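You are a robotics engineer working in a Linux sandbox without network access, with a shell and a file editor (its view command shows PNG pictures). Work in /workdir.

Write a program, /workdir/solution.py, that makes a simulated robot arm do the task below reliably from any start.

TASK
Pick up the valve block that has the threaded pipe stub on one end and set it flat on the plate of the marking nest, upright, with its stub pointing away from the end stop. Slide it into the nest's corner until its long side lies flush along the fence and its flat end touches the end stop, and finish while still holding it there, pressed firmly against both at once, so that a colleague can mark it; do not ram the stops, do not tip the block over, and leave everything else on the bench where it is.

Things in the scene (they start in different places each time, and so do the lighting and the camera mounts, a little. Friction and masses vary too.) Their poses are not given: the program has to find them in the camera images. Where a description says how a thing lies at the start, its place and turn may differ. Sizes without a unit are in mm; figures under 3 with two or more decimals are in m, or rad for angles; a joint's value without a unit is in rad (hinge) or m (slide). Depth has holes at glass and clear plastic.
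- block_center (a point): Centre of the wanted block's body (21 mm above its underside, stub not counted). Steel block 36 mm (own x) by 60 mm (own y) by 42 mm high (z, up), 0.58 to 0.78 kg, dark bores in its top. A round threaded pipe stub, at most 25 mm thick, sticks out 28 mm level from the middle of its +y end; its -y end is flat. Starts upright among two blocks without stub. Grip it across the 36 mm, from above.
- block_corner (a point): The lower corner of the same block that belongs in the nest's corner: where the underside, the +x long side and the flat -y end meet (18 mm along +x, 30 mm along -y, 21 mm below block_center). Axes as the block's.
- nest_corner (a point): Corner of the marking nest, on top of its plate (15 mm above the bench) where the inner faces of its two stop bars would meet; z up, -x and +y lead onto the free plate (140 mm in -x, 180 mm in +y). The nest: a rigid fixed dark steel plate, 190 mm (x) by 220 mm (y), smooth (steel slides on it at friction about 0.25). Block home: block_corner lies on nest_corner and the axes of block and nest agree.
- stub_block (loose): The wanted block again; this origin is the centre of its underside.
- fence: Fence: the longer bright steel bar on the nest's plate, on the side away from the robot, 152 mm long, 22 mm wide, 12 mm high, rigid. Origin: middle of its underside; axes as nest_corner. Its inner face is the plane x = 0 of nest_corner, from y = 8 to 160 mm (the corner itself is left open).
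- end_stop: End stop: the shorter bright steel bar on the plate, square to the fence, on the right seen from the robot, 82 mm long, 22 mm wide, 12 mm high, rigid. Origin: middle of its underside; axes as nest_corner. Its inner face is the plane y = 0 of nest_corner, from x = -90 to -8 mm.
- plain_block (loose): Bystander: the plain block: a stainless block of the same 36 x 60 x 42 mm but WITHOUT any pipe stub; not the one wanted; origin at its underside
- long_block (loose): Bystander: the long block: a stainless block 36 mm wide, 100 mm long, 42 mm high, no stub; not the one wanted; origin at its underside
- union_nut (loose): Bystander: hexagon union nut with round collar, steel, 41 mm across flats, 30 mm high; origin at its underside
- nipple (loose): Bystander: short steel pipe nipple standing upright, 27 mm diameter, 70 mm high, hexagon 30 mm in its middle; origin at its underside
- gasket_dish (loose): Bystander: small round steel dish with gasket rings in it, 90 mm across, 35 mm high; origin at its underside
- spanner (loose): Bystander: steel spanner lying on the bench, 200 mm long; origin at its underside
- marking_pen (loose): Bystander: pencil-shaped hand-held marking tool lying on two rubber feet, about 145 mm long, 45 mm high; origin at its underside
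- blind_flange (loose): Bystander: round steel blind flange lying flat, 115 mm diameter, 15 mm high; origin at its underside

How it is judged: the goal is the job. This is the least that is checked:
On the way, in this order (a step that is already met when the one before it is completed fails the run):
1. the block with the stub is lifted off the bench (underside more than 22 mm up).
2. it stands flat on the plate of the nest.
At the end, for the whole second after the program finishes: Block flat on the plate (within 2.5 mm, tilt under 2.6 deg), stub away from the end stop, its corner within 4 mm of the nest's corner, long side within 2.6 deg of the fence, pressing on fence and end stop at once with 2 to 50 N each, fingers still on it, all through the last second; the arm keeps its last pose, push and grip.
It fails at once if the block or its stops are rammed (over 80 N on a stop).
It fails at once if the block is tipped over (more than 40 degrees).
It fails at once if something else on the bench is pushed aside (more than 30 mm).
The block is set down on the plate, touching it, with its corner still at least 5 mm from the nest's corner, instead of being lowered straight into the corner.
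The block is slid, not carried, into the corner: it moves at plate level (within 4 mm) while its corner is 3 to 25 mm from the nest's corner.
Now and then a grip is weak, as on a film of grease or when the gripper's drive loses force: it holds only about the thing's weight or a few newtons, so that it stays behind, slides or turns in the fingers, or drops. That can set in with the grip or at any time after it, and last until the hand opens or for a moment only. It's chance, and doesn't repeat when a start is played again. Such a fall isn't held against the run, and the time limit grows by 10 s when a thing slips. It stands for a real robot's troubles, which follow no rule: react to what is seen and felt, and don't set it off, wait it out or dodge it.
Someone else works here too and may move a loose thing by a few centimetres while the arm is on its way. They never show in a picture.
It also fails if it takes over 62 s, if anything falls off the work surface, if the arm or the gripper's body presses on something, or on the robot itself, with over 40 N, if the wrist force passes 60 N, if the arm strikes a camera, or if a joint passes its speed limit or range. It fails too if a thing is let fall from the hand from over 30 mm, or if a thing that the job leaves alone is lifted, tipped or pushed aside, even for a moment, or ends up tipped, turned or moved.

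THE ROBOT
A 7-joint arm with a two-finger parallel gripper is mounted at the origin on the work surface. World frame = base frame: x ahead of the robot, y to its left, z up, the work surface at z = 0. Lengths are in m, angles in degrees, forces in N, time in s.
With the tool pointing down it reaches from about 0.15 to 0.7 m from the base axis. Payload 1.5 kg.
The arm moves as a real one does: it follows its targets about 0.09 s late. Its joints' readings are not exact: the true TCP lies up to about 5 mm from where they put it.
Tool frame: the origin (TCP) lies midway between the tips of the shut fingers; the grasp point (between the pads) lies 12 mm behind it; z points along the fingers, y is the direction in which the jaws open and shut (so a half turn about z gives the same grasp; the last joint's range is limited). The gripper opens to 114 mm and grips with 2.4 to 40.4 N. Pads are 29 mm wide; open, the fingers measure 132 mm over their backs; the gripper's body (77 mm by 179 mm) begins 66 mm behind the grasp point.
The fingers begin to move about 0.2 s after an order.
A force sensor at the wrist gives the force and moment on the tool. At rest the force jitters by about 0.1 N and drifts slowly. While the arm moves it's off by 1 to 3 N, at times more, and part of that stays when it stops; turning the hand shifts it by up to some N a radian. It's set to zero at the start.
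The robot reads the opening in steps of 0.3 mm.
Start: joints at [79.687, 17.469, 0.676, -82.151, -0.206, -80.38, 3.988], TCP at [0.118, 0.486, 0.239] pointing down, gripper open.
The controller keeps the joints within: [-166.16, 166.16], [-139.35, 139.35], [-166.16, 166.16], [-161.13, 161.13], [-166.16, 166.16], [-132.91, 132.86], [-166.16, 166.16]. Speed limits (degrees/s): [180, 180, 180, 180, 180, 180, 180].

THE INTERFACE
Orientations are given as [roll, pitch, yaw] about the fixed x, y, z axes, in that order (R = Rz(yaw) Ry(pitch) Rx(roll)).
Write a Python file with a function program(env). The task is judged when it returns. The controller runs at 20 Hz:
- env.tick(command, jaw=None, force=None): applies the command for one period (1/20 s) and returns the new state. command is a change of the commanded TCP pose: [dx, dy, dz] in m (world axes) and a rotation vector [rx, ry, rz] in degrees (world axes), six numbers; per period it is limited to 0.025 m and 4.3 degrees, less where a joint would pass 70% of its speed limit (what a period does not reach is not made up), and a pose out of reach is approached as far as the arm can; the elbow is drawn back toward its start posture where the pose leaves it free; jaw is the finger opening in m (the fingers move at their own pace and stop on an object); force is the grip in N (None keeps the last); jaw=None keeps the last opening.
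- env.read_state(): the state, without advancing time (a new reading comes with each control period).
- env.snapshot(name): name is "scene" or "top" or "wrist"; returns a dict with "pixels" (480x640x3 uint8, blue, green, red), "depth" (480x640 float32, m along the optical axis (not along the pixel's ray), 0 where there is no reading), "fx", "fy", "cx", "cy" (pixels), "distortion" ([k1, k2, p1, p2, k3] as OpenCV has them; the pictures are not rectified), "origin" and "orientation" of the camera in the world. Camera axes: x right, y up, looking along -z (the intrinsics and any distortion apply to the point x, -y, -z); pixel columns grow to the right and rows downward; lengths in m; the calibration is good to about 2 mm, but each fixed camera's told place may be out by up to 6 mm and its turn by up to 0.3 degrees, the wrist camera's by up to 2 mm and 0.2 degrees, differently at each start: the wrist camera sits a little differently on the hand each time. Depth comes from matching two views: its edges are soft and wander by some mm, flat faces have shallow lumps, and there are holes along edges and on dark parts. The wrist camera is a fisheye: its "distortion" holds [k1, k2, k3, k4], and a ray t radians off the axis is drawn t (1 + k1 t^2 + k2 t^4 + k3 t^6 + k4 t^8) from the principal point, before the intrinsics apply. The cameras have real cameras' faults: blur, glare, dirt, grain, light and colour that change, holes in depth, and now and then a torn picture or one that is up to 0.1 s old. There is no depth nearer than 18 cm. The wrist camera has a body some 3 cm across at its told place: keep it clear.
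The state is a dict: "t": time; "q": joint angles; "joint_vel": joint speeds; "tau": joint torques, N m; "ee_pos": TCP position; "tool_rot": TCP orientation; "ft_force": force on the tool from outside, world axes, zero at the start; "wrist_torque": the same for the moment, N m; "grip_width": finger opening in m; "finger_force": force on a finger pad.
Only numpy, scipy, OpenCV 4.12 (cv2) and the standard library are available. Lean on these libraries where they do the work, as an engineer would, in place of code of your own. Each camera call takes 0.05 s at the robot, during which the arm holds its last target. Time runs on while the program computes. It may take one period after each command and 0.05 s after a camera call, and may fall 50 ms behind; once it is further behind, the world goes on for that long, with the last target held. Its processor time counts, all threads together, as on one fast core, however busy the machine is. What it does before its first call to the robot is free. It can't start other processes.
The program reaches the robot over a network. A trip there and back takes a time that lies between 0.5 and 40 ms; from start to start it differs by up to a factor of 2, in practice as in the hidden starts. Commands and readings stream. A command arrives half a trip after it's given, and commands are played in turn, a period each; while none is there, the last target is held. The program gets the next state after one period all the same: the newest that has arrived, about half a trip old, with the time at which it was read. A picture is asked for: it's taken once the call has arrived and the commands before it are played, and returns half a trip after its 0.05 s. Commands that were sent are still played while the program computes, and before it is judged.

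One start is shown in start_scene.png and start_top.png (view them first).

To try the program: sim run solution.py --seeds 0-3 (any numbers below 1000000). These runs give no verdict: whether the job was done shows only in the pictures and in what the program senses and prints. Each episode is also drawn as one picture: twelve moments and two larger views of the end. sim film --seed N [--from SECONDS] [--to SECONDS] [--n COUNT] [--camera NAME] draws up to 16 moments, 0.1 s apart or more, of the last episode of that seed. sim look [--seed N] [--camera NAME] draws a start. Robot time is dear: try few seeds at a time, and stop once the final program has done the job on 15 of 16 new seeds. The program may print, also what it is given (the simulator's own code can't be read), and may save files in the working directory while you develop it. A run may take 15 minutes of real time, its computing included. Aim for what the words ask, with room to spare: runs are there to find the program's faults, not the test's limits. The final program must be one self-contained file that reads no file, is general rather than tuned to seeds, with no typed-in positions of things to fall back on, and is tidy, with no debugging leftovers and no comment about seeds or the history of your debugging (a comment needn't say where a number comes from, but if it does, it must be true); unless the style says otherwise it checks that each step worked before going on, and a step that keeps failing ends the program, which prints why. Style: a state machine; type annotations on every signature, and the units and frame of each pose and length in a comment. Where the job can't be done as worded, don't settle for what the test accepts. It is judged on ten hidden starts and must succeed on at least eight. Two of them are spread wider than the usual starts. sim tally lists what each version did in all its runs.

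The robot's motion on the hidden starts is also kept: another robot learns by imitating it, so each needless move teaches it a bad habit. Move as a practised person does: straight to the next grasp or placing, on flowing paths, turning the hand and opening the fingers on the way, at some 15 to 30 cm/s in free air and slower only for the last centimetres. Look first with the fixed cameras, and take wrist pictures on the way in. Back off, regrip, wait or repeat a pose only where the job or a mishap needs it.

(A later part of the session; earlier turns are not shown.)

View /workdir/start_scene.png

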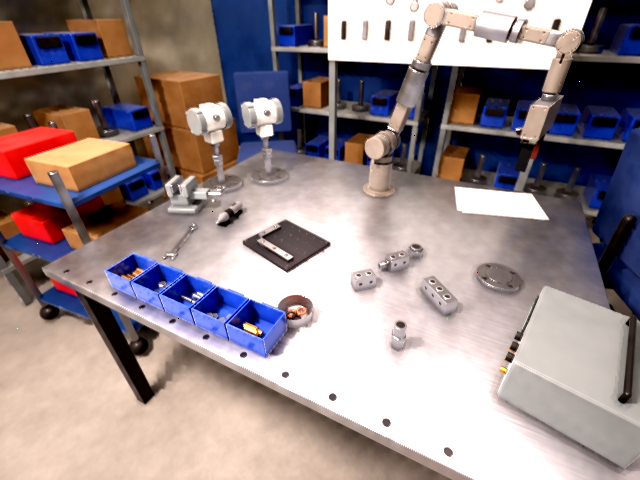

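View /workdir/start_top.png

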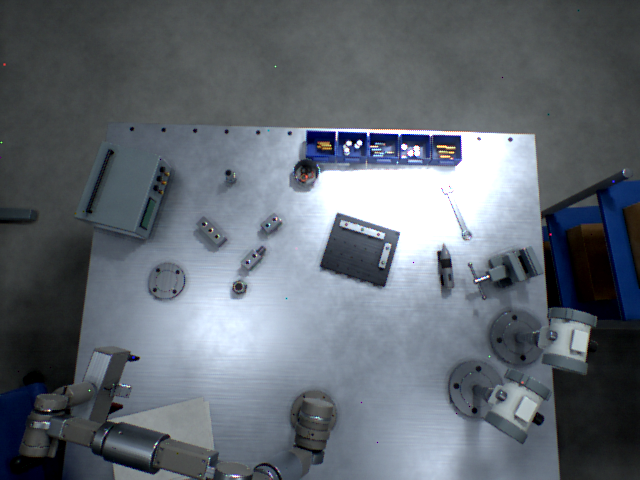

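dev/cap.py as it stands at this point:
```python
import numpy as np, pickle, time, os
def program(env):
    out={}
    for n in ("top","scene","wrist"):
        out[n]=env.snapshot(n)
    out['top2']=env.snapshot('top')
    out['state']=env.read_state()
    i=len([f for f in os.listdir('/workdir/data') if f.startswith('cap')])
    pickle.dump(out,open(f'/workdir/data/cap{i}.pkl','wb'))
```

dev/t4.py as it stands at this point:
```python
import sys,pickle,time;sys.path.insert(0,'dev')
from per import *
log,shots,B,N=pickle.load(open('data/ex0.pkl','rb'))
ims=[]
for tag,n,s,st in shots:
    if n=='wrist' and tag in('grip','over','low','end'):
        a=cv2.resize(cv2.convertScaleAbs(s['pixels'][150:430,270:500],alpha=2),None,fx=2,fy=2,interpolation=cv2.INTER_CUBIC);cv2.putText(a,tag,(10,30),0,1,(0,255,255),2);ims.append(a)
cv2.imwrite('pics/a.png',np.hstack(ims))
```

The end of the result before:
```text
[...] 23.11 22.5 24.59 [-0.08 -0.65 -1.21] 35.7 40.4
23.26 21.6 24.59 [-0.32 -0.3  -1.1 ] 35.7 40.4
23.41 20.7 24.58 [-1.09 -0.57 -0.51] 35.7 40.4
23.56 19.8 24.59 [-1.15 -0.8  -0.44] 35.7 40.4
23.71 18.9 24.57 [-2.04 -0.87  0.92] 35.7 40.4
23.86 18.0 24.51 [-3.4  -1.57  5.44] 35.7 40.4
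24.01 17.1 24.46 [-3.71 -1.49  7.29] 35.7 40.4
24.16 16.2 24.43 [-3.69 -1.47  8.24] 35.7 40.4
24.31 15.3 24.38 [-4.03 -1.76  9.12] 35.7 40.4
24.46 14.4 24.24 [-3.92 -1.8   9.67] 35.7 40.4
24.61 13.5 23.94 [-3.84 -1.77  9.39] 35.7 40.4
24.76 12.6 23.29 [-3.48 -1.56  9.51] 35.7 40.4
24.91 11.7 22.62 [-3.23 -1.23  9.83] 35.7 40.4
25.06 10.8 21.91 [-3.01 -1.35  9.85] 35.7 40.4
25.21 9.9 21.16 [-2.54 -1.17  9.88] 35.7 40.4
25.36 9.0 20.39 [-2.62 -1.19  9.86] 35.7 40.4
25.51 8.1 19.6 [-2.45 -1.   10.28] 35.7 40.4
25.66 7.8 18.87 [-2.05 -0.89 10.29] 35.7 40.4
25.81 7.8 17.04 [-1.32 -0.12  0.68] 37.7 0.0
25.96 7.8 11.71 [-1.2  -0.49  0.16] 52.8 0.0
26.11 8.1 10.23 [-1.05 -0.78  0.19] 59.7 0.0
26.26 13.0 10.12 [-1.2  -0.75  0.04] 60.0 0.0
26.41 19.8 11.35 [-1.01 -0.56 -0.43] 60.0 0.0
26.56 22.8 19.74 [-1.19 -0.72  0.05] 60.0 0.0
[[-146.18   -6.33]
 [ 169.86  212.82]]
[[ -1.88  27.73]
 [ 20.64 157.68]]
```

```bash
cd /workdir; rm data/ex1.pkl; cat > solution.py <<'E'
"""Seat the valve block with the pipe stub in the corner of the marking nest and hold it there.

A state machine:

    SURVEY -> APPROACH -> GRASP -> CARRY -> SET_DOWN -> SEAT -> DONE

Every step checks its result. A mishap leads to SEARCH, PUT_BACK or RELEASE and from there back
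to APPROACH; a step that keeps failing ends the program.

Units are m, degrees, N and s; a tick is one control period. Frames:
    world  the robot's base frame, with z counted from the bench as the wrist camera sees it
    block  origin in the middle of the block's top face, +y towards the stub, z up
    nest   origin on the bench below the nest's corner, axes as the task gives them
A pose is [x, y, z, yaw, tilt about x, tilt about y] in the world frame. The hand's pose is that
of the TCP; it has no tilt when the fingers point straight down.
"""

from __future__ import annotations

from collections import Counter, deque
from dataclasses import dataclass
from enum import Enum, auto
from typing import Any, Callable, Iterable, Optional

import cv2
import numpy as np
from scipy.optimize import least_squares
from scipy.signal.windows import tukey
from scipy.spatial.transform import Rotation
from scipy.special import expit

cv2.setNumThreads(1)

Array = np.ndarray
Box = tuple[float, float, float, float]  # x from, x to, y from, y to; m, in a thing's own frame

X, Y, Z, YAW = 0, 1, 2, 3  # places in a pose
TILT = [4, 5]
LATERAL = [X, Y, YAW, *TILT]
ALL_AXES = [X, Y, Z, YAW, *TILT]

# The block; m, block frame, heights above its underside.
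BLOCK_HEIGHT = 0.042
BLOCK_WIDTH = 0.036
BODY: Box = (-0.018, 0.018, -0.030, 0.030)
TOP_CORE: Box = (-0.012, 0.012, -0.023, 0.023)
STUB: Box = (-0.0105, 0.0105, 0.0, 0.058)
STUB_CORE: Box = (-0.006, 0.006, 0.036, 0.052)
STUB_HEIGHT = 0.031
BLOCK_WINDOW: Box = (-0.028, 0.028, -0.042, 0.068)
BLOCK_CORNER = np.array([0.018, -0.030, -BLOCK_HEIGHT])
BORE_SPACING = 0.030

# The nest; m, nest frame.
PLATE_HEIGHT = 0.015
BAR_HEIGHT = 0.012
PLATE: Box = (-0.150, 0.040, -0.040, 0.180)
FENCE: Box = (0.0, 0.022, 0.008, 0.160)
END_STOP: Box = (-0.090, -0.008, -0.022, 0.0)

# Motion. Per-axis figures are laid out like a pose.
PERIOD = 0.05  # s
TOP_SPEED = np.array([0.28, 0.28, 0.20, 75.0, 30.0, 30.0])  # m/s, degrees/s
TOP_ACCELERATION = np.array([0.9, 0.9, 0.9, 240.0, 120.0, 120.0])  # m/s2, degrees/s2
RAMP_TICKS = 10
LAST_JOINT_RANGE = 155.0  # degrees either way, leaving room to its limit
REACH = 0.78  # m from the base axis within which things are looked for

# Gripping and carrying.
GRIP = np.array([0.0, 0.004, -0.021])  # m, block frame: TCP by the centre of mass, above the bars
OPENING = 0.070  # m between the pads on the way in
NARROWEST_OPENING = 0.046  # m
FINGER_ROOM = 0.016  # m that a finger needs behind its pad
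GRIP_FORCE = 40.0  # N
HOVER = 0.075  # m above the grasp from where the block is last looked at
HEADROOM = 0.020  # m between the carried block and what it passes over
SWEEP_RADIUS = 0.078  # m around the TCP's path that the carried block may sweep
BUMP_FORCE = 14.0  # N of sudden change that mean a collision
SLIP_PIXELS = 3.0  # shift of a bore in the wrist picture that means a slip

# Setting down and seating.
SET_DOWN_CORNER = np.array([-0.019, 0.020])  # m, nest frame: where the block's corner lands
BLOCK_WEIGHT = 6.7  # N, middle of its range
TOUCH_FORCE = 3.5  # N
PRESS = np.array([11.0, 11.0, 2.5])  # N by the hand towards fence, end stop and plate
PRESS_GAIN = np.array([0.004, 0.004, 0.0015])  # m/s for each N that is missing
PRESS_SPEED = np.array([0.025, 0.025, 0.012])  # m/s at most
UPRIGHT_GAIN = 0.2  # share of the hand's tilt that is taken out per tick

MAX_MISHAPS = 4  # in any one step


# ---------------------------------------------------------------------------------------------
# Geometry


def wrap(angle: float) -> float:
    """The same angle between -180 and 180 degrees."""
    return (angle + 180.0) % 360.0 - 180.0


def flat_pose(x: float, y: float, z: float, yaw: float) -> Array:
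    """A pose without tilt (m and degrees, world frame)."""
    return np.array([x, y, z, yaw, 0.0, 0.0])


def attitude(pose: Array) -> Rotation:
    """The rotation from a pose's own frame to the world frame."""
    return Rotation.from_euler("zxy", pose[YAW:], degrees=True)


def to_world(pose: Array, points: Array) -> Array:
    """Points (m) from the pose's own frame to the world frame."""
    return attitude(pose).apply(points) + pose[:3]


def to_local(pose: Array, points: Array) -> Array:
    """Points (m) from the world frame to the pose's own frame."""
    return attitude(pose).apply(points - pose[:3], inverse=True)


def inset(points: Array, box: Box) -> Array:
    """How far (m) each point lies inside the box; negative outside. Both in the same frame."""
    x, y = points[:, 0], points[:, 1]
    return np.minimum(np.minimum(x - box[0], box[1] - x), np.minimum(y - box[2], box[3] - y))


def block_relief(points: Array, softness: float) -> Array:
    """The block's height (m above its underside) at points in its frame; edges blurred (m)."""
    return np.maximum(BLOCK_HEIGHT * expit(inset(points, BODY) / softness),
                      STUB_HEIGHT * expit(inset(points, STUB) / softness))


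def nest_relief(points: Array, softness: float) -> Array:
    """The nest's height (m above the bench) at points in its frame; edges blurred (m)."""
    bars = np.maximum(inset(points, FENCE), inset(points, END_STOP))
    return (PLATE_HEIGHT * expit(inset(points, PLATE) / softness)
            + BAR_HEIGHT * expit(bars / softness))


# ---------------------------------------------------------------------------------------------
# Seeing


class Picture:
    """A camera picture with its calibration."""

    def __init__(self, shot: dict[str, Any], fisheye: bool) -> None:
        self.shot = shot
        self.lens = cv2.fisheye if fisheye else cv2
        self.intrinsics = np.array([[shot["fx"], 0.0, shot["cx"]],
                                    [0.0, shot["fy"], shot["cy"]], [0.0, 0.0, 1.0]])
        self.distortion = np.asarray(shot["distortion"], float)
        self.origin = np.asarray(shot["origin"], float)  # m, base frame
        self.rotation = (Rotation.from_euler("xyz", shot["orientation"], degrees=True)
                         * Rotation.from_euler("x", np.pi))  # OpenCV's camera axes to the base's

    def cloud(self, stride: int) -> tuple[Array, float]:
        """Depth points (m, world frame, levelled on the bench) and the bench's told z (m)."""
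        depth = self.shot["depth"][::stride, ::stride]
        rows, columns = np.nonzero(depth)
        if len(rows) < 1000:
            return np.empty((0, 3)), 0.0
        pixels = np.column_stack([columns, rows])[:, None] * float(stride)
        rays = self.lens.undistortPoints(pixels, self.intrinsics, self.distortion)[:, 0]
        rays = np.column_stack([rays, np.ones(len(rays))])
        points = self.rotation.apply(rays * depth[rows, columns, None])  # m from the camera

        low = points[np.abs(points[:, Z] + self.origin[Z]) < 0.03][::7]
        if len(low) < 100:
            return np.empty((0, 3)), 0.0
        plane = fit_plane(low, np.percentile(low[:, Z], 15), (0.007, 0.005, 0.004))
        points = Rotation.from_rotvec([-plane[1], plane[0], 0.0]).apply(points)
        return points + [*self.origin[:2], -plane[2]], float(self.origin[Z] + plane[2])

    def project(self, points: Array) -> Array:
        """The pixels (column, row) of points given in m in the base frame."""
        local = self.rotation.apply(points - self.origin, inverse=True)
        return self.lens.projectPoints(local[:, None], np.zeros(3), np.zeros(3),
                                       self.intrinsics, self.distortion)[0][:, 0]

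    def edges(self) -> Array:
        """Edge strength per pixel, evened out so that it changes little with the light."""
        grey = cv2.cvtColor(self.shot["pixels"], cv2.COLOR_BGR2GRAY).astype(np.float32)
        grey = cv2.GaussianBlur(np.log(grey + 10.0), (0, 0), 1.3)
        return np.sqrt(cv2.magnitude(cv2.Sobel(grey, -1, 1, 0), cv2.Sobel(grey, -1, 0, 1)))


def fit_plane(points: Array, height: float, tolerances: Iterable[float]) -> Array:
    """Slope in x, slope in y and z at the origin (m) of the face lying at about `height` (m)."""
    terms = np.column_stack([points[:, :2], np.ones(len(points))])
    plane = np.array([0.0, 0.0, height])
    for tolerance in tolerances:
        near = np.abs(terms @ plane - points[:, Z]) < tolerance
        plane = np.linalg.lstsq(terms[near], points[near, Z], rcond=None)[0]
    return plane


class Template:
    """Finds a thing in a height map by a few patches of known height that count equally."""

    UNSEEN_MISFIT = 0.010  # m that a cell without depth counts as

    def __init__(self, patches: list[tuple[list[Box], float]], cell: float,
                 yaws: Iterable[float]) -> None:
        """`patches` pairs boxes (m, the thing's frame) with a height (m); `cell` is in m."""
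        self.cell = cell
        radius = max(np.hypot(max(-b[0], b[1]), max(-b[2], b[3]))
                     for boxes, _ in patches for b in boxes)
        self.margin = int(np.ceil(radius / cell))
        size = 2 * self.margin + 1
        grid = (np.indices((size, size, 1)).reshape(3, -1).T - [self.margin, self.margin, 0]) * cell
        self.kernels: dict[float, Array] = {}
        for yaw in yaws:
            local = to_local(flat_pose(0.0, 0.0, 0.0, yaw), grid)
            kernels = np.zeros((3, size * size))
            for boxes, height in patches:
                weight = sum(expit(inset(local, box) * 8.0 / cell) for box in boxes)
                kernels += np.outer([1.0, height, height ** 2], weight / weight.sum())
            self.kernels[yaw] = (kernels / len(patches)).reshape(3, size, size).astype(np.float32)

    def match(self, points: Array, area: Box) -> tuple[Array, float]:
        """The best pose with its origin in `area` (m, world frame) and its misfit (m, rms)."""
        corner = np.array(area[::2]) - self.margin * self.cell
        shape = np.ceil((np.array(area[1::2]) - corner) / self.cell).astype(int) + self.margin + 1
        cells = np.rint((points[:, :2] - corner) / self.cell).astype(int)
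        inside = ((cells >= 0) & (cells < shape)).all(axis=1)
        index = np.ravel_multi_index(cells[inside].T, shape)
        count, total = (
            cv2.GaussianBlur(np.bincount(index, weights, shape.prod()).reshape(shape)
                             .astype(np.float32), (3, 3), 0.5)
            for weights in (None, np.clip(points[inside, Z], 0.0, 0.06)))
        seen = (count > 0.1).astype(np.float32)
        height = seen * total / np.maximum(count, 0.1)
        maps = (height ** 2 + (1.0 - seen) * self.UNSEEN_MISFIT ** 2, -2.0 * height, seen)

        costs = np.array([sum(cv2.matchTemplate(image, kernel, cv2.TM_CCORR)
                              for image, kernel in zip(maps, kernels))
                          for kernels in self.kernels.values()])
        turn, row, column = np.unravel_index(costs.argmin(), costs.shape)
        pose = flat_pose(area[0] + row * self.cell, area[2] + column * self.cell, 0.0,
                         list(self.kernels)[turn])
        return pose, float(np.sqrt(max(costs.min(), 0.0)))


BLOCK_TEMPLATE = Template(
    [([(-0.013, 0.013, -0.025, 0.0)], BLOCK_HEIGHT),
     ([(-0.013, 0.013, 0.0, 0.025)], BLOCK_HEIGHT),
     ([STUB_CORE], STUB_HEIGHT - 0.003),
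     ([(-0.024, -0.016, 0.038, 0.058), (0.016, 0.024, 0.038, 0.058)], 0.002),
     ([(-0.032, -0.024, -0.030, 0.030), (0.024, 0.032, -0.030, 0.030)], 0.002),
     ([(-0.018, 0.018, -0.044, -0.036)], 0.002)],
    cell=0.004, yaws=range(0, 360, 12))

NEST_TEMPLATE = Template(
    [([(-0.140, -0.010, 0.010, 0.170)], PLATE_HEIGHT),
     ([FENCE, END_STOP], PLATE_HEIGHT + 0.8 * BAR_HEIGHT),
     ([(-0.145, -0.135, -0.035, 0.175), (-0.145, 0.035, 0.165, 0.175)], PLATE_HEIGHT),
     ([(-0.165, -0.155, -0.040, 0.180), (0.045, 0.055, -0.040, 0.180),
       (-0.150, 0.040, -0.055, -0.045), (-0.150, 0.040, 0.185, 0.195)], 0.0)],
    cell=0.008, yaws=range(-60, 61, 5))


def fit_outline(points: Array, pose: Array, relief: Callable[[Array, float], Array],
                softnesses: Iterable[float]) -> tuple[Array, float]:
    """Shift and turn `pose` in its own plane until `relief` fits; gives the misfit (m) too.

    The points' x and y are in m in the pose's own frame; their z is the height (m) to be fitted.
    """
    unit = np.array([0.001, 0.001, 0.01])  # m, m and rad per unit of a parameter

    def misfit(change: Array, softness: float) -> Array:
        dx, dy, turn = change * unit
        moved = (points[:, :2] - [dx, dy]) @ np.array([[np.cos(turn), -np.sin(turn)],
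                                                       [np.sin(turn), np.cos(turn)]])
        return np.concatenate([(relief(moved, softness) - points[:, Z]) * 1000.0, change * 0.3])

    change, residuals = np.zeros(3), np.zeros(1)
    for softness in softnesses:
        fit = least_squares(misfit, change, args=(softness,), loss="soft_l1", f_scale=3.0,
                            x_scale=5.0, ftol=1e-3, max_nfev=8)
        change, residuals = fit.x, fit.fun
    dx, dy, turn = change * unit
    fitted = np.concatenate([to_world(pose, np.array([dx, dy, 0.0])), pose[YAW:]])
    fitted[YAW] += np.degrees(turn)
    return fitted, float(np.abs(residuals).mean()) / 1000.0


def fit_nest(points: Array, guess: Array, softness: float) -> Optional[Array]:
    """The nest's pose near `guess` from points (m, world frame) with edges this soft (m)."""
    local = to_local(guess, points)
    rims = np.abs([inset(local, box) for box in (PLATE, FENCE, END_STOP)]).min(axis=0)
    local = local[(rims < 0.012) & (local[:, Z] < PLATE_HEIGHT + BAR_HEIGHT + 0.006)]
    if len(local) < 400:
        return None
    nest, misfit = fit_outline(local[::1 + len(local) // 2500], guess, nest_relief,
                               (0.003, softness))
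    return nest if misfit < 0.004 else None


def fit_block(points: Array, guess: Array) -> Optional[Array]:
    """The block's pose near `guess` from wrist points (m, world frame), if its stub shows."""
    def upper_relief(local: Array, softness: float) -> Array:
        return np.maximum(block_relief(local, softness), BLOCK_HEIGHT / 2)

    local = to_local(guess, points)
    top = local[inset(local, TOP_CORE) > 0]
    if len(top) < 30:
        return None
    plane = fit_plane(top, np.median(top[:, Z]), (0.015, 0.004, 0.002))
    block = guess + [0.0, 0.0, plane[2], 0.0, 0.0, 0.0]
    if np.hypot(*plane[:2]) > np.tan(np.radians(4.0)):
        normal = attitude(guess).apply([-plane[0], -plane[1], 1.0])
        block[TILT] = np.degrees([-np.arcsin(normal[Y] / np.linalg.norm(normal)),
                                  np.arctan2(normal[X], normal[Z])])

    local = to_local(block, points)
    local = local[inset(local, BLOCK_WINDOW) > 0]
    local[:, Z] = np.maximum(local[:, Z] + BLOCK_HEIGHT, BLOCK_HEIGHT / 2)
    block, misfit = fit_outline(local, block, upper_relief, (0.002, 0.0007))

    local = to_local(block, points)
    stub = local[inset(local, STUB_CORE) > 0, Z] + BLOCK_HEIGHT
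    has_stub = len(stub) >= 8 and abs(np.median(stub) - STUB_HEIGHT) < 0.006
    return block if has_stub and misfit < 0.004 else None


class SlipWatch:
    """Tells from wrist pictures whether the block still sits in the hand as it was gripped."""

    SEARCH = 24  # pixels around each bore

    def __init__(self, picture: Picture, block: Array) -> None:
        """`block` is its pose in the picture, in the base frame."""
        edges = picture.edges()
        self.patches: list[tuple[Array, Array]] = []
        for y in (-BORE_SPACING / 2, BORE_SPACING / 2):
            square = np.array([[dx, y + dy, 0.0]
                               for dx in (-0.012, 0.012) for dy in (-0.012, 0.012)])
            pixels = picture.project(to_world(block, square))
            (left, top), (right, bottom) = pixels.min(0).astype(int), pixels.max(0).astype(int)
            self.patches.append((np.array([left, top]), edges[top:bottom, left:right]))

    def slipped(self, picture: Picture) -> bool:
        """True if a bore has plainly moved, or if neither is found at its place."""
        edges = picture.edges()
        in_place = False
        for corner, patch in self.patches:
            left, top = corner - self.SEARCH
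            bottom, right = np.array([top, left]) + patch.shape + 2 * self.SEARCH
            likeness = cv2.matchTemplate(edges[top:bottom, left:right], patch,
                                         cv2.TM_CCOEFF_NORMED)
            _, best, _, place = cv2.minMaxLoc(likeness)
            if np.hypot(*(np.array(place) - self.SEARCH)) < SLIP_PIXELS:
                in_place = True
            elif best > 0.5:
                return True
        return not in_place


# ---------------------------------------------------------------------------------------------
# Moving


def ticks_for(change: Array) -> int:
    """How many ticks a smooth stroke takes over this change of pose (m, degrees)."""
    way = np.abs(change)
    way[[X, Y]] = np.hypot(way[X], way[Y])
    ramp = RAMP_TICKS * PERIOD
    seconds = np.where(way > TOP_SPEED * ramp, way / TOP_SPEED + ramp,
                       np.sqrt(2.0 * np.pi * way / TOP_ACCELERATION))
    return max(4, round(seconds.max() / PERIOD))


class Arm:
    """Plays overlapping smooth strokes on the robot and keeps its latest readings."""

    def __init__(self, env: Any) -> None:
        self.env = env
        self.state: dict[str, Any] = env.read_state()
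        self.bench_z = 0.0  # m, the bench's height in the arm's own readings
        self.jaw: Optional[float] = None  # m, the ordered opening
        self.target = self._reading(0.0)  # the commanded pose, base frame
        self.targets = deque([self.target] * 4, maxlen=4)
        self.plan = np.zeros((0, 6))  # changes of the target (m, degrees) for the coming ticks
        self.offset = np.zeros(6)  # reading minus target (m, degrees) while the arm is free
        self.offset_weight = np.ones(6)
        self.forces = deque([self.force], maxlen=16)

    def _reading(self, near_yaw: float) -> Array:
        """The hand's pose in the base frame, its yaw within half a turn of `near_yaw`."""
        tool = Rotation.from_euler("xyz", self.state["tool_rot"], degrees=True)
        angles = (tool * Rotation.from_euler("x", np.pi)).as_euler("zxy", degrees=True)
        angles[0] = near_yaw + wrap(angles[0] - near_yaw)
        return np.concatenate([self.state["ee_pos"], angles])

    @property
    def pose(self) -> Array:
        """The hand's measured pose, world frame."""
        return self._reading(self.target[YAW]) - flat_pose(0.0, 0.0, self.bench_z, 0.0)

    @property
    def destination(self) -> Array:
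        """The pose (world frame) in which the planned strokes will leave the hand."""
        return (self.target + self.plan.sum(axis=0) + self.offset
                - flat_pose(0.0, 0.0, self.bench_z, 0.0))

    @property
    def force(self) -> Array:
        """The force on the hand (N, world axes)."""
        return np.asarray(self.state["ft_force"])

    @property
    def width(self) -> float:
        """The measured opening (m)."""
        return self.state["grip_width"]

    def recent_force(self) -> Array:
        """The force (N, world axes) as it was up to a moment ago."""
        return np.median(list(self.forces)[-10:-2] or self.forces, axis=0)

    def last_joint_at(self, pose: Array) -> float:
        """About the angle (degrees) of the last joint with the hand at `pose`."""
        here = self.pose
        swing = np.degrees(np.arctan2(pose[Y], pose[X]) - np.arctan2(here[Y], here[X]))
        return self.state["q"][-1] + wrap(swing) - (pose[YAW] - here[YAW])

    def steer(self, goal: Array, axes: list[int], at_least: int = 0, delay: int = 0) -> int:
        """Add a stroke that ends these axes at `goal`; returns the ticks until it is over."""
        change = np.zeros(6)
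        change[axes] = (goal - self.destination)[axes]
        ticks = max(ticks_for(change), at_least)
        shares = tukey(ticks + 2, min(1.0, 2.0 * RAMP_TICKS / ticks))[1:-1]
        self.plan = np.pad(self.plan, ((0, max(0, delay + ticks - len(self.plan))), (0, 0)))
        self.plan[delay:delay + ticks] += np.outer(shares / shares.sum(), change)
        return delay + ticks

    def brake(self) -> None:
        """Drop the plan and come to rest smoothly."""
        self.plan = np.outer([0.75, 0.5, 0.25], self.targets[-1] - self.targets[-2])

    def tick(self, extra: Optional[Array] = None) -> None:
        """Play one tick of the plan, plus an `extra` change of pose (m, degrees)."""
        target = self.target + self.plan[:1].sum(axis=0) + (0.0 if extra is None else extra)
        turn = (attitude(target) * attitude(self.target).inv()).as_rotvec(degrees=True)
        self.state = self.env.tick([*(target - self.target)[:3], *turn],
                                   jaw=self.jaw, force=GRIP_FORCE)
        self.target, self.plan = target, self.plan[1:]
        self.targets.append(target)
        self.forces.append(self.force)

    def follow(self, watch: Callable[[], None], leave: int = 0) -> None:
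        """Play the plan in free air until `leave` ticks remain, calling `watch` after each."""
        while len(self.plan) > leave:
            self.tick()
            watch()
            self._learn_offset()

    def _learn_offset(self) -> None:
        """Average how far the reading is from the target, trusting slow axes most."""
        speed = (self.targets[-1] - self.targets[0]) / (3 * PERIOD)
        weight = 1.0 / (1.0 + (3.0 * speed / TOP_SPEED) ** 2)
        lagging = (self.targets[-2] + self.targets[-3]) / 2
        self.offset_weight = 0.95 * self.offset_weight + weight
        self.offset += (weight / self.offset_weight
                        * (self._reading(self.target[YAW]) - lagging - self.offset))

    def look(self) -> Picture:
        """Take a wrist picture and get the arm going again before it is worked on."""
        picture = Picture(self.env.snapshot("wrist"), fisheye=True)
        self.tick()
        return picture


# ---------------------------------------------------------------------------------------------
# The job


class Step(Enum):
    SURVEY = auto()
    APPROACH = auto()
    SEARCH = auto()
    GRASP = auto()
    CARRY = auto()
    SET_DOWN = auto()
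    SEAT = auto()
    PUT_BACK = auto()
    RELEASE = auto()
    DONE = auto()


@dataclass
class Mishap(Exception):
    """A step did not work; `remedy` is the step to go on with."""

    reason: str
    remedy: Step


class Job:
    """The state machine. Each step is a method that returns the next step or raises a Mishap."""

    def __init__(self, env: Any) -> None:
        self.env = env
        self.arm = Arm(env)
        self.nest: Optional[Array] = None  # pose, world frame
        self.block = np.zeros(6)  # pose where the block last stood or was let go, world frame
        self.grip = GRIP  # m, block frame: where the TCP is or is to be
        self.turn = 0.0  # degrees, the hand's yaw minus the block's
        self.hover = HOVER  # m above the grasp
        self.tall = np.empty((0, 3))  # m, world frame: points that stand higher than a block
        self.ruled_out: list[Array] = []  # m, world frame: places found not to hold the block
        self.slip_watch: Optional[SlipWatch] = None
        self.unloaded = np.zeros(3)  # N, world axes: the reading with nothing on the fingers
        self.has_landed = False  # whether the block has been set down on the plate

    def run(self) -> None:
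        """Go through the steps until the block is seated or a step keeps failing."""
        steps: dict[Step, Callable[[], Step]] = {
            Step.SURVEY: self.survey, Step.APPROACH: self.approach, Step.SEARCH: self.search,
            Step.GRASP: self.grasp, Step.CARRY: self.carry, Step.SET_DOWN: self.set_down,
            Step.SEAT: self.seat, Step.PUT_BACK: self.put_back, Step.RELEASE: self.release}
        mishaps: Counter[Step] = Counter()
        step = Step.SURVEY
        while step is not Step.DONE:
            try:
                step = steps[step]()
            except Mishap as mishap:
                print(f"{self.arm.state['t']:.1f} s, {step.name}: {mishap.reason}")
                mishaps[step] += 1
                if mishaps[step] > MAX_MISHAPS:
                    print(f"Giving up, {step.name} keeps failing: {mishap.reason}")
                    return
                step = mishap.remedy

    # Steps

    def survey(self) -> Step:
        """Find the nest and the likeliest block with the top camera."""
        shots = [self.env.snapshot("top") for _ in range(4)]
        depths = np.array([shot["depth"] for shot in shots])  # the holes differ from one to the next
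        depth = depths.sum(axis=0) / np.maximum(np.count_nonzero(depths, axis=0), 1)
        points, _ = Picture({**shots[0], "depth": depth}, fisheye=False).cloud(stride=1)
        points = points[(points[:, X] > 0.0) & (np.abs(points[:, Z] - 0.05) < 0.1)
                        & (np.hypot(points[:, X], points[:, Y]) < REACH + 0.15)]
        area = (0.15, REACH, -0.8 * REACH, 0.8 * REACH)
        if self.nest is None:
            self.nest = fit_nest(points, NEST_TEMPLATE.match(points, area)[0], softness=0.003)
            if self.nest is None:
                raise Mishap("the top camera does not show the nest", Step.SURVEY)
        self.note_tall(points)

        points = self.above_support(points)
        for place in self.ruled_out:
            points[np.linalg.norm(points[:, :2] - place, axis=1) < 0.05, Z] = 0.0
        guess, misfit = BLOCK_TEMPLATE.match(points, area)
        if misfit > 0.012:
            raise Mishap("the top camera does not show the block", Step.SURVEY)
        self.block = self.standing_at(guess)
        return Step.APPROACH

    def approach(self) -> Step:
        """Swing over the block, turning and opening on the way, and aim by wrist pictures."""
        arm = self.arm
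        arm.jaw = OPENING
        hover = self.choose_grasp(self.hover)
        if hover[Z] > arm.pose[Z] + 0.03:
            arm.steer(hover, LATERAL, delay=max(0, arm.steer(hover, [Z]) - 6))
        else:
            arm.steer(hover, [Z], at_least=arm.steer(hover, LATERAL) + 4)
        if len(arm.plan) > 20:
            arm.follow(self.watch_bumps, leave=13)
            if self.sight_block(radius=0.06):
                arm.steer(self.choose_grasp(self.hover), ALL_AXES, at_least=8)

        for _ in range(4):
            arm.follow(self.watch_bumps, leave=5)
            while arm.width < arm.jaw - 0.008 and arm.state["t"] < self.deadline(1.5):
                arm.tick()
            if not self.sight_block(radius=0.06):
                raise Mishap("no block with a stub below the hand", Step.SEARCH)
            hover = self.choose_grasp(self.hover)
            error = np.abs(hover - arm.destination)
            arm.steer(hover, LATERAL, at_least=6)
            if np.hypot(error[X], error[Y]) < 0.012 and error[YAW:].max() < 10.0:
                return Step.GRASP
        raise Mishap("the block's place will not settle", Step.SEARCH)

    def search(self) -> Step:
        """Rise for a wider view of the bench."""
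        arm = self.arm
        arm.jaw = OPENING
        arm.steer(flat_pose(0.0, 0.0, 0.19, 0.0), [Z, *TILT])
        arm.follow(self.watch_bumps, leave=2)
        if self.sight_block(radius=0.20) or self.sight_block(radius=0.20):
            return Step.APPROACH
        self.ruled_out.append(self.block[:2])
        raise Mishap("no block with a stub in the wrist camera's view", Step.SURVEY)

    def grasp(self) -> Step:
        """Go down around the block and close the fingers on it."""
        arm = self.arm
        grasp = self.hand_pose(self.block)
        arm.steer(grasp, ALL_AXES)
        arm.follow(self.watch_bumps, leave=3)
        arm.jaw = 0.0
        arm.follow(self.watch_bumps)
        readings, widths = [], [arm.width]
        while len(widths) < 30 and (len(widths) < 5 or widths[-3] - widths[-1] > 0.0005):
            if arm.width > BLOCK_WIDTH + 0.008:
                readings.append(arm.force)
            arm.tick()
            widths.append(arm.width)
        if abs(arm.width - BLOCK_WIDTH) > 0.002:
            raise Mishap(f"the fingers closed to {arm.width * 1000:.0f} mm", Step.RELEASE)
        if arm.state["finger_force"] < GRIP_FORCE / 2:
            raise Mishap("the grip is weak", Step.RELEASE)

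        self.unloaded = np.median(readings or [arm.force], axis=0)
        self.grip = to_local(self.block, arm.pose[:3]) * [0.0, 1.0, 1.0]
        self.block = self.held_block()
        self.slip_watch = SlipWatch(Picture(self.env.snapshot("wrist"), fisheye=True),
                                    self.block + flat_pose(0.0, 0.0, arm.bench_z, 0.0))
        return Step.SEAT if self.ready_to_slide() else Step.CARRY

    def carry(self) -> Step:
        """Lift the block and take it over its landing place, turning it on the way."""
        arm = self.arm
        landing = self.landing_pose(arm.pose[YAW])
        above = landing.copy()
        above[Z] = self.clear_height(arm.pose, landing) + BLOCK_HEIGHT + self.grip[Z]
        lift = arm.steer(above, [Z])
        arm.steer(above, LATERAL, delay=max(0, lift - 6))
        arm.follow(self.watch_load, leave=len(arm.plan) - lift + 4)
        if self.slipped(arm.look()):
            raise Mishap("the block slipped while it was lifted", Step.PUT_BACK)

        arm.follow(self.watch_load, leave=5)
        self.block = self.held_block()
        for _ in range(2):
            picture = arm.look()
            if self.sight_nest(picture):
                break
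        arm.steer(self.landing_pose(arm.pose[YAW]), LATERAL, at_least=6)
        if self.slipped(picture):
            self.block = self.carried_block(arm.destination)
            raise Mishap("the block slipped on the way", Step.PUT_BACK)
        return Step.SET_DOWN

    def set_down(self) -> Step:
        """Lower the block until it is felt to stand on the plate."""
        arm = self.arm
        landing = self.landing_pose(arm.pose[YAW])
        arm.steer(landing + flat_pose(0.0, 0.0, 0.007, 0.0), [Z])
        arm.follow(self.watch_load, leave=4)
        if not self.lower_to_touch(speed=0.018, lowest=landing[Z] - 0.006):
            raise Mishap("the block did not touch the plate", Step.RELEASE)
        self.block = self.held_block()
        if arm.pose[Z] > landing[Z] + 0.003:
            raise Mishap("the block touched down too high", Step.RELEASE)
        self.has_landed = True
        return Step.SEAT

    def seat(self) -> Step:
        """Slide the block into the corner under force control and press it against both stops.

        The wrist gives way under the push, so the hand is steered back upright meanwhile.
        """
        arm = self.arm
        inward = attitude(self.nest).apply(np.diag([1.0, -1.0, -1.0]))  # rows: world axes
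        hand = arm.pose
        arm.steer(hand + flat_pose(0.0, 0.0, 0.0, wrap(self.nest[YAW] + self.turn - hand[YAW])),
                  [YAW], at_least=8)
        leeway = 0.003  # m that the hand may go beyond the seat before the grip is looked at
        steady: list[Array] = []
        for tick in range(160):
            push = inward @ (self.unloaded - arm.force)
            speed = np.clip(PRESS_GAIN * (PRESS - push), -PRESS_SPEED, PRESS_SPEED)
            speed[:2] *= min(1.0, (tick + 1) / 4)
            arm.tick(np.concatenate([speed @ inward * PERIOD, [0.0],
                                     -UPRIGHT_GAIN * arm.pose[TILT]]))
            hand = arm.pose
            self.check_held()
            beyond = self.corner_in_nest(self.held_block()) * [1.0, -1.0, -1.0]
            if beyond.max() > leeway:
                if leeway > 0.012 or self.slipped(arm.look()):
                    raise Mishap("the fingers slid on the block", Step.RELEASE)
                leeway += 0.002

            pressing = np.abs(push - PRESS).max() < 2.0 and np.abs(hand[TILT]).max() < 0.4
            steady = steady + [hand[:3]] if pressing else []
            if len(steady) >= 6 and np.linalg.norm(steady[-1] - steady[-6]) < 0.0005:
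                if beyond[:2].min() < -0.006:
                    raise Mishap("the block is stuck short of the corner", Step.RELEASE)
                print(f"{arm.state['t']:.1f} s: seated, pushing with {push[0]:.1f} N towards the "
                      f"fence and {push[1]:.1f} N towards the end stop")
                return Step.DONE
        raise Mishap("the push did not settle", Step.RELEASE)

    def put_back(self) -> Step:
        """Lower a block that hangs loosely to where it came from or to its landing place."""
        arm = self.arm
        arm.brake()
        place = self.hand_pose(self.block)
        place[YAW] = arm.pose[YAW] + wrap(place[YAW] - arm.pose[YAW])
        arm.steer(place, LATERAL)
        arm.follow(self.watch_load, leave=3)
        self.lower_to_touch(speed=0.05, lowest=self.standing_at(self.block)[Z] + GRIP[Z] - 0.004)
        return Step.RELEASE

    def release(self) -> Step:
        """Take the load off the arm and open the hand, so as to look and grip afresh."""
        arm = self.arm
        if arm.width > BLOCK_WIDTH - 0.003:
            self.block = self.held_block()
            arm.plan = arm.plan[:0]
            arm.steer(arm.pose, ALL_AXES)
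            arm.tick()
            arm.jaw = max(arm.width, NARROWEST_OPENING + 0.004)
            for _ in range(7):
                arm.tick()
        else:
            arm.brake()
        self.block = self.standing_at(self.block)
        self.grip = GRIP
        self.hover = HOVER + 0.02
        return Step.APPROACH

    # Looking

    def sight_block(self, radius: float) -> bool:
        """Measure the block within `radius` (m) of where it was, and the room for the fingers."""
        points, bench_z = self.arm.look().cloud(stride=3)
        x, y = self.block[:2]
        self.note_tall(points)
        points = points[np.abs(points[:, :2] - [x, y]).max(axis=1) < radius + 0.07]
        guess, misfit = BLOCK_TEMPLATE.match(self.above_support(points),
                                             (x - radius, x + radius, y - radius, y + radius))
        points = points[np.linalg.norm(points[:, :2] - guess[:2], axis=1) < 0.08]
        block = fit_block(points, self.standing_at(guess)) if misfit < 0.011 else None
        if block is None:
            return False
        self.block, self.arm.bench_z = block, bench_z

        local = to_local(block, points) - GRIP
        sideways = np.abs(local[:, X])
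        beside = np.sort(sideways[(sideways > 0.026) & (np.abs(local[:, Y]) < 0.022)
                                  & (local[:, Z] > -0.004)])
        if len(beside) > 5:
            self.arm.jaw = float(np.clip(2.0 * (beside[5] - FINGER_ROOM),
                                         NARROWEST_OPENING, self.arm.jaw))
        return True

    def sight_nest(self, picture: Picture) -> bool:
        """Correct the nest's pose from a wrist picture taken above it."""
        points, bench_z = picture.cloud(stride=4)
        nest = fit_nest(points, self.nest, softness=0.001)
        if nest is None or np.linalg.norm((nest - self.nest)[:2]) > 0.02:
            return False
        self.nest, self.arm.bench_z = nest, bench_z
        return True

    def slipped(self, picture: Picture) -> bool:
        """Whether this wrist picture, and a second one, show the block moved in the hand."""
        return self.slip_watch.slipped(picture) and self.slip_watch.slipped(self.arm.look())

    def note_tall(self, points: Array) -> None:
        """Remember the points (m, world frame) that the carried block must be lifted over."""
        self.tall = np.vstack([self.tall, points[(points[:, Z] > 0.055) & (points[:, Z] < 0.15)]])

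    def above_support(self, points: Array) -> Array:
        """The points (m, world frame) with z counted from the nest where they lie over it."""
        lowered = points.copy()
        lowered[:, Z] -= nest_relief(to_local(self.nest, points), 0.001)
        return lowered

    # Feeling

    def watch_bumps(self) -> None:
        """Stop if the empty hand hits something."""
        if np.linalg.norm(self.arm.force - self.arm.recent_force()) > BUMP_FORCE:
            raise Mishap("the hand hit something", Step.RELEASE)

    def watch_load(self) -> None:
        """Stop if the carried block is lost or hits something."""
        self.check_held()
        if np.linalg.norm(self.arm.force - self.arm.recent_force()) > BUMP_FORCE:
            raise Mishap("the block hit something", Step.PUT_BACK)

    def check_held(self) -> None:
        """Stop if the fingers have closed on nothing."""
        if self.arm.width < BLOCK_WIDTH - 0.003:
            self.block = self.held_block()
            raise Mishap("the block is out of the fingers", Step.RELEASE)

    def lower_to_touch(self, speed: float, lowest: float) -> bool:
        """Sink at `speed` (m/s) until the block touches, at most to `lowest` (m, TCP's world z)."""
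        arm = self.arm
        hanging = np.median(arm.forces, axis=0)[Z]
        for _ in range(80):
            arm.tick(flat_pose(0.0, 0.0, -speed * PERIOD, 0.0))
            self.check_held()
            if arm.force[Z] > hanging + TOUCH_FORCE:
                self.unloaded = arm.recent_force() + [0.0, 0.0, BLOCK_WEIGHT]
                return True
            if arm.pose[Z] < lowest:
                break
        return False

    # Planning

    def standing_at(self, pose: Array) -> Array:
        """The pose of the block if it stood upright at this pose's x, y and yaw."""
        on_plate = inset(to_local(self.nest, pose[None, :3]), PLATE)[0] > 0
        return flat_pose(pose[X], pose[Y], BLOCK_HEIGHT + on_plate * PLATE_HEIGHT, pose[YAW])

    def hand_pose(self, block: Array, height: float = 0.0) -> Array:
        """The hand's pose for holding the block at `block`, or `height` (m) above that."""
        position = to_world(block, self.grip + [0.0, 0.0, height])
        return np.concatenate([position, [block[YAW] + self.turn], block[TILT]])

    def carried_block(self, hand: Array) -> Array:
        """The block's pose while the hand holds it at `hand`."""
        block = hand - flat_pose(0.0, 0.0, 0.0, self.turn)
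        block[:3] = to_world(block, -self.grip)
        return block

    def held_block(self) -> Array:
        """The pose of the block in the hand now."""
        return self.carried_block(self.arm.pose)

    def corner_in_nest(self, block: Array) -> Array:
        """The block's corner (m, nest axes) from the nest's corner on the plate."""
        return to_local(self.nest, to_world(block, BLOCK_CORNER)) - [0.0, 0.0, PLATE_HEIGHT]

    def landing_pose(self, from_yaw: float) -> Array:
        """The hand's pose at set-down, reached from `from_yaw` by the shortest turn it can make."""
        centre = np.array([*SET_DOWN_CORNER, PLATE_HEIGHT]) - BLOCK_CORNER
        pose = self.hand_pose(flat_pose(*to_world(self.nest, centre), self.nest[YAW]))
        pose[YAW] = from_yaw + wrap(pose[YAW] - from_yaw)
        joint = self.arm.last_joint_at(pose)
        if abs(joint) > 180.0:
            pose[YAW] += np.copysign(360.0, joint)
        return pose

    def choose_grasp(self, height: float) -> Array:
        """Pick the way round that ends the job soonest; returns the pose `height` (m) above it."""
        here = self.arm.destination
        nearest = here[YAW] + wrap(2.0 * (self.block[YAW] + 90.0 - here[YAW])) / 2.0
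        costs = {}
        for yaw in (nearest, nearest - 180.0, nearest + 180.0):
            self.turn = yaw - self.block[YAW]
            hover, landing = self.hand_pose(self.block, height), self.landing_pose(yaw)
            overreach = sum(max(0.0, abs(self.arm.last_joint_at(pose)) - LAST_JOINT_RANGE)
                            for pose in (hover, landing))
            turning = abs(yaw - here[YAW]) + abs(landing[YAW] - yaw)
            costs[self.turn] = (ticks_for(hover - here) + ticks_for(landing - hover)
                                + 0.1 * turning + 10.0 * overreach)
        self.turn = min(costs, key=costs.get)
        return self.hand_pose(self.block, height)

    def clear_height(self, start: Array, end: Array) -> float:
        """The world z (m) at which the block's underside clears everything between two poses."""
        way, offsets = (end - start)[:2], self.tall[:, :2] - start[:2]
        along = np.clip(offsets @ way / max(way @ way, 1e-9), 0.0, 1.0)
        heights = self.tall[np.linalg.norm(offsets - np.outer(along, way), axis=1) < SWEEP_RADIUS, Z]
        highest = np.percentile(heights, 90) if len(heights) > 5 else 0.0
        return max(highest, BLOCK_HEIGHT, self.block[Z] - BLOCK_HEIGHT + BAR_HEIGHT) + HEADROOM

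    def ready_to_slide(self) -> bool:
        """Whether the block already stands on the plate in front of the corner."""
        gaps = self.corner_in_nest(self.block) * [-1.0, 1.0, 1.0]
        least = -0.004 if self.has_landed else 0.010  # m to either stop
        return bool(abs(wrap(self.block[YAW] - self.nest[YAW])) < 8.0 and abs(gaps[Z]) < 0.004
                    and least < gaps[:2].min() and gaps[:2].max() < 0.05
                    and np.abs(self.block[TILT]).max() < 1.5)


def program(env: Any) -> None:
    """Entry point."""
    Job(env).run()
E
python3 - <<'E'
s=open('/workdir/solution.py').read()
s=s.replace('''            while arm.width < arm.jaw - 0.008 and arm.state["t"] < self.deadline(1.5):
                arm.tick()
''','''            arm.await_opening(arm.jaw - 0.008)
''')
s=s.replace('''    def look(self) -> Picture:
''','''    def await_opening(self, width: float) -> None:
        """Go on for up to 1.5 s until the fingers are `width` (m) apart."""
        for _ in range(30):
            if self.width >= width:
                return
            self.tick()

    def look(self) -> Picture:
''')
open('/workdir/solution.py','w').write(s)
E
cat > dev/t6.py <<'E'
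import sys,pickle,time;sys.path.insert(0,'.')
from solution import *
import solution as S
np.set_printoptions(precision=4,suppress=True,linewidth=200)
class Env:
    def __init__(s,o):s.o=o;s.i=0
    def read_state(s):return s.o['state']
    def snapshot(s,n):s.i+=1;return s.o['top' if s.i%2 else 'top2']
om=BLOCK_TEMPLATE.match
def m(p,a):
    r=om(p,a);print(r[0][[0,1,3]],round(r[1]*1000,1),end=' | ');return r
BLOCK_TEMPLATE.match=m
for i in range(12):
    j=Job(Env(pickle.load(open(f'data/cap{i}.pkl','rb'))));t=time.process_time();j.survey();t=time.process_time()-t
    h=j.choose_grasp(.075);l=j.landing_pose(h[3]);ch=j.clear_height(h,l)
    j.ruled_out=[j.block[:2]];j.survey();print(j.nest[[0,1,3]],round(t,2),round(h[3]),round(l[3]),round(ch,3))
BLOCK_TEMPLATE.match=om
log,shots,B,N=pickle.load(open('data/ex0.pkl','rb'))
for tag,n,s,st in shots:
    if n!='wrist':continue
    p=Picture(s,True);t=time.process_time()
    j.arm.look=lambda:p;j.arm.jaw=.07
    if st['t']<6:
        j.nest=flat_pose(*N[:2],0,N[2]);j.block=flat_pose(*B[:2],.042,B[2]);print(tag,j.sight_block(.06),j.block,j.arm.bench_z,j.arm.jaw,time.process_time()-t)
    if tag=='grip': sw=SlipWatch(p,j.block+flat_pose(0.0015,0.0015,j.arm.bench_z,0))
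    if st['t']>7:
        e=p.edges();r=[]
        for c,pa in sw.patches:
            l,tp=c-24;lk=cv2.matchTemplate(e[tp:tp+pa.shape[0]+48,l:l+pa.shape[1]+48],pa,cv2.TM_CCOEFF_NORMED);_,b,_,pl=cv2.minMaxLoc(lk);r.append((round(b,2),pl[0]-24,pl[1]-24))
        t=time.process_time();print(tag,sw.slipped(p),r,time.process_time()-t)
    if st['t']>11:
        t=time.process_time();j.nest=flat_pose(*N[:2],0,N[2]);print('   ',j.sight_nest(p),j.nest,time.process_time()-t)
    if tag=='over':
        P,_=p.cloud(1);q=to_local(j.nest,P)
        for ax,sel in((0,(q[:,1]>.08)&(q[:,1]<.15)),(1,(q[:,0]>-.12)&(q[:,0]<-.03))):
            u=q[sel&(q[:,2]>.012)&(q[:,2]<.018)&(abs(q[:,0]+.05)<.12)&(q[:,1]<.2),ax];print(np.percentile(u,[.1,99.9]))
E
OMP_NUM_THREADS=1 OPENBLAS_NUM_THREADS=1 python3 dev/t6.py
```

```text
[ 0.606  0.248 36.   ] 5.3 | [  0.714   0.252 180.   ] 8.1 | [  0.5891  -0.2577 -10.5576] 0.29 126 79 0.062
[ 0.662  0.14  60.   ] 4.5 | [  0.438   0.116 312.   ] 7.9 | [  0.5549  -0.3196 -19.8278] 0.25 150 70 0.062
[ 0.63   0.252 96.   ] 4.6 | [  0.482   0.156 336.   ] 8.1 | [ 0.6251 -0.3438 14.8314] 0.2 6 -75 0.062
[  0.582   0.4   240.   ] 5.1 | [  0.382  -0.444 264.   ] 8.5 | [  0.5944  -0.3262 -18.1956] 0.27 -30 72 0.062
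[ 0.514  0.416 96.   ] 5.2 | [  0.666   0.156 336.   ] 7.9 | [  0.6008  -0.1201 -10.3068] 0.23 6 -100 0.062
[  0.55   0.24 108.  ] 4.4 | [ 0.502  0.328 24.   ] 6.4 | [  0.5443  -0.213  -13.8259] 0.18 18 -104 0.062
[  0.582   0.26  192.   ] 4.2 | [  0.414  -0.424 264.   ] 6.6 | [ 0.4941 -0.3343 -5.5952] 0.27 102 -96 0.062
[  0.498   0.216 216.   ] 4.3 | [  0.554   0.328 336.   ] 7.0 | [  0.6122  -0.2949 -17.4573] 0.23 -54 73 0.062
[ 0.542  0.344 36.   ] 4.3 | [  0.526   0.488 192.   ] 7.6 | [ 0.6374 -0.0684 11.9697] 0.19 126 102 0.062
[ 0.598  0.168 84.   ] 4.2 | [  0.49    0.292 324.   ] 8.0 | [ 0.5522 -0.1964 10.8341] 0.25 -6 -79 0.062
[  0.506   0.324 108.   ] 3.8 | [ 0.374 -0.072 96.   ] 7.9 | [  0.5874  -0.3021 -19.0305] 0.22 18 -109 0.062
[ 0.538  0.168 12.   ] 3.8 | [  0.55   0.32 336.  ] 7.6 | [  0.5377  -0.3636 -14.889 ] 0.19 102 75 0.062
app False [  0.5822   0.3947   0.042  242.7826   0.       0.    ] 0.0 0.07 0.03937896599999924
app True [  0.5858   0.3955   0.0423 242.4656   0.       0.    ] -0.004437057911893472 0.07 0.04257151400000048
app True [  0.587    0.3948   0.0422 242.3721   0.       0.    ] -0.0045016289242841845 0.07 0.04262099399999997
h14 True [  0.5872   0.3946   0.0423 243.5142   0.       0.    ] -0.004562388136950035 0.07 0.04278322099999965
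h0.1 True [  0.5868   0.3949   0.0423 241.6142   0.       0.    ] -0.0044634799208887466 0.07 0.04368211700000035
h0.07 True [  0.5867   0.3948   0.0421 242.9689   0.       0.    ] -0.00441844370747535 0.07 0.04886073499999988
grip False [(1.0, 0, 0), (1.0, 0, 0)] 0.004061945000000122
lift False [(0.99, 0, 0), (0.99, 0, 0)] 0.0031132930000001835
carry False [(0.87, 0, 0), (0.79, 0, 0)] 0.003392661000000352
    True [  0.597   -0.3241   0.     -16.9807   0.       0.    ] 0.012681693000000216
carry False [(0.87, 0, 0), (0.79, 0, 0)] 0.003694450000000238
    True [  0.5971  -0.3237   0.     -16.9106   0.       0.    ] 0.011727422000000765
over False [(0.86, 0, 0), (0.78, 0, 0)] 0.003571259999999299
    True [  0.5976  -0.3236   0.     -16.7028   0.       0.    ] 0.012108705000000164
[-0.1466  0.0422]
[0.0147 0.1782]
low False [(0.85, -1, 0), (0.76, 0, 0)] 0.003391610999999628
    True [  0.5961  -0.3275   0.     -17.1954   0.       0.    ] 0.010601480000000052
end True [(0.6, 3, -12), (0.56, 3, -18)] 0.002644964999999999
    True [  0.5968  -0.3282   0.     -17.2379   0.       0.    ] 0.009463593000000436
```

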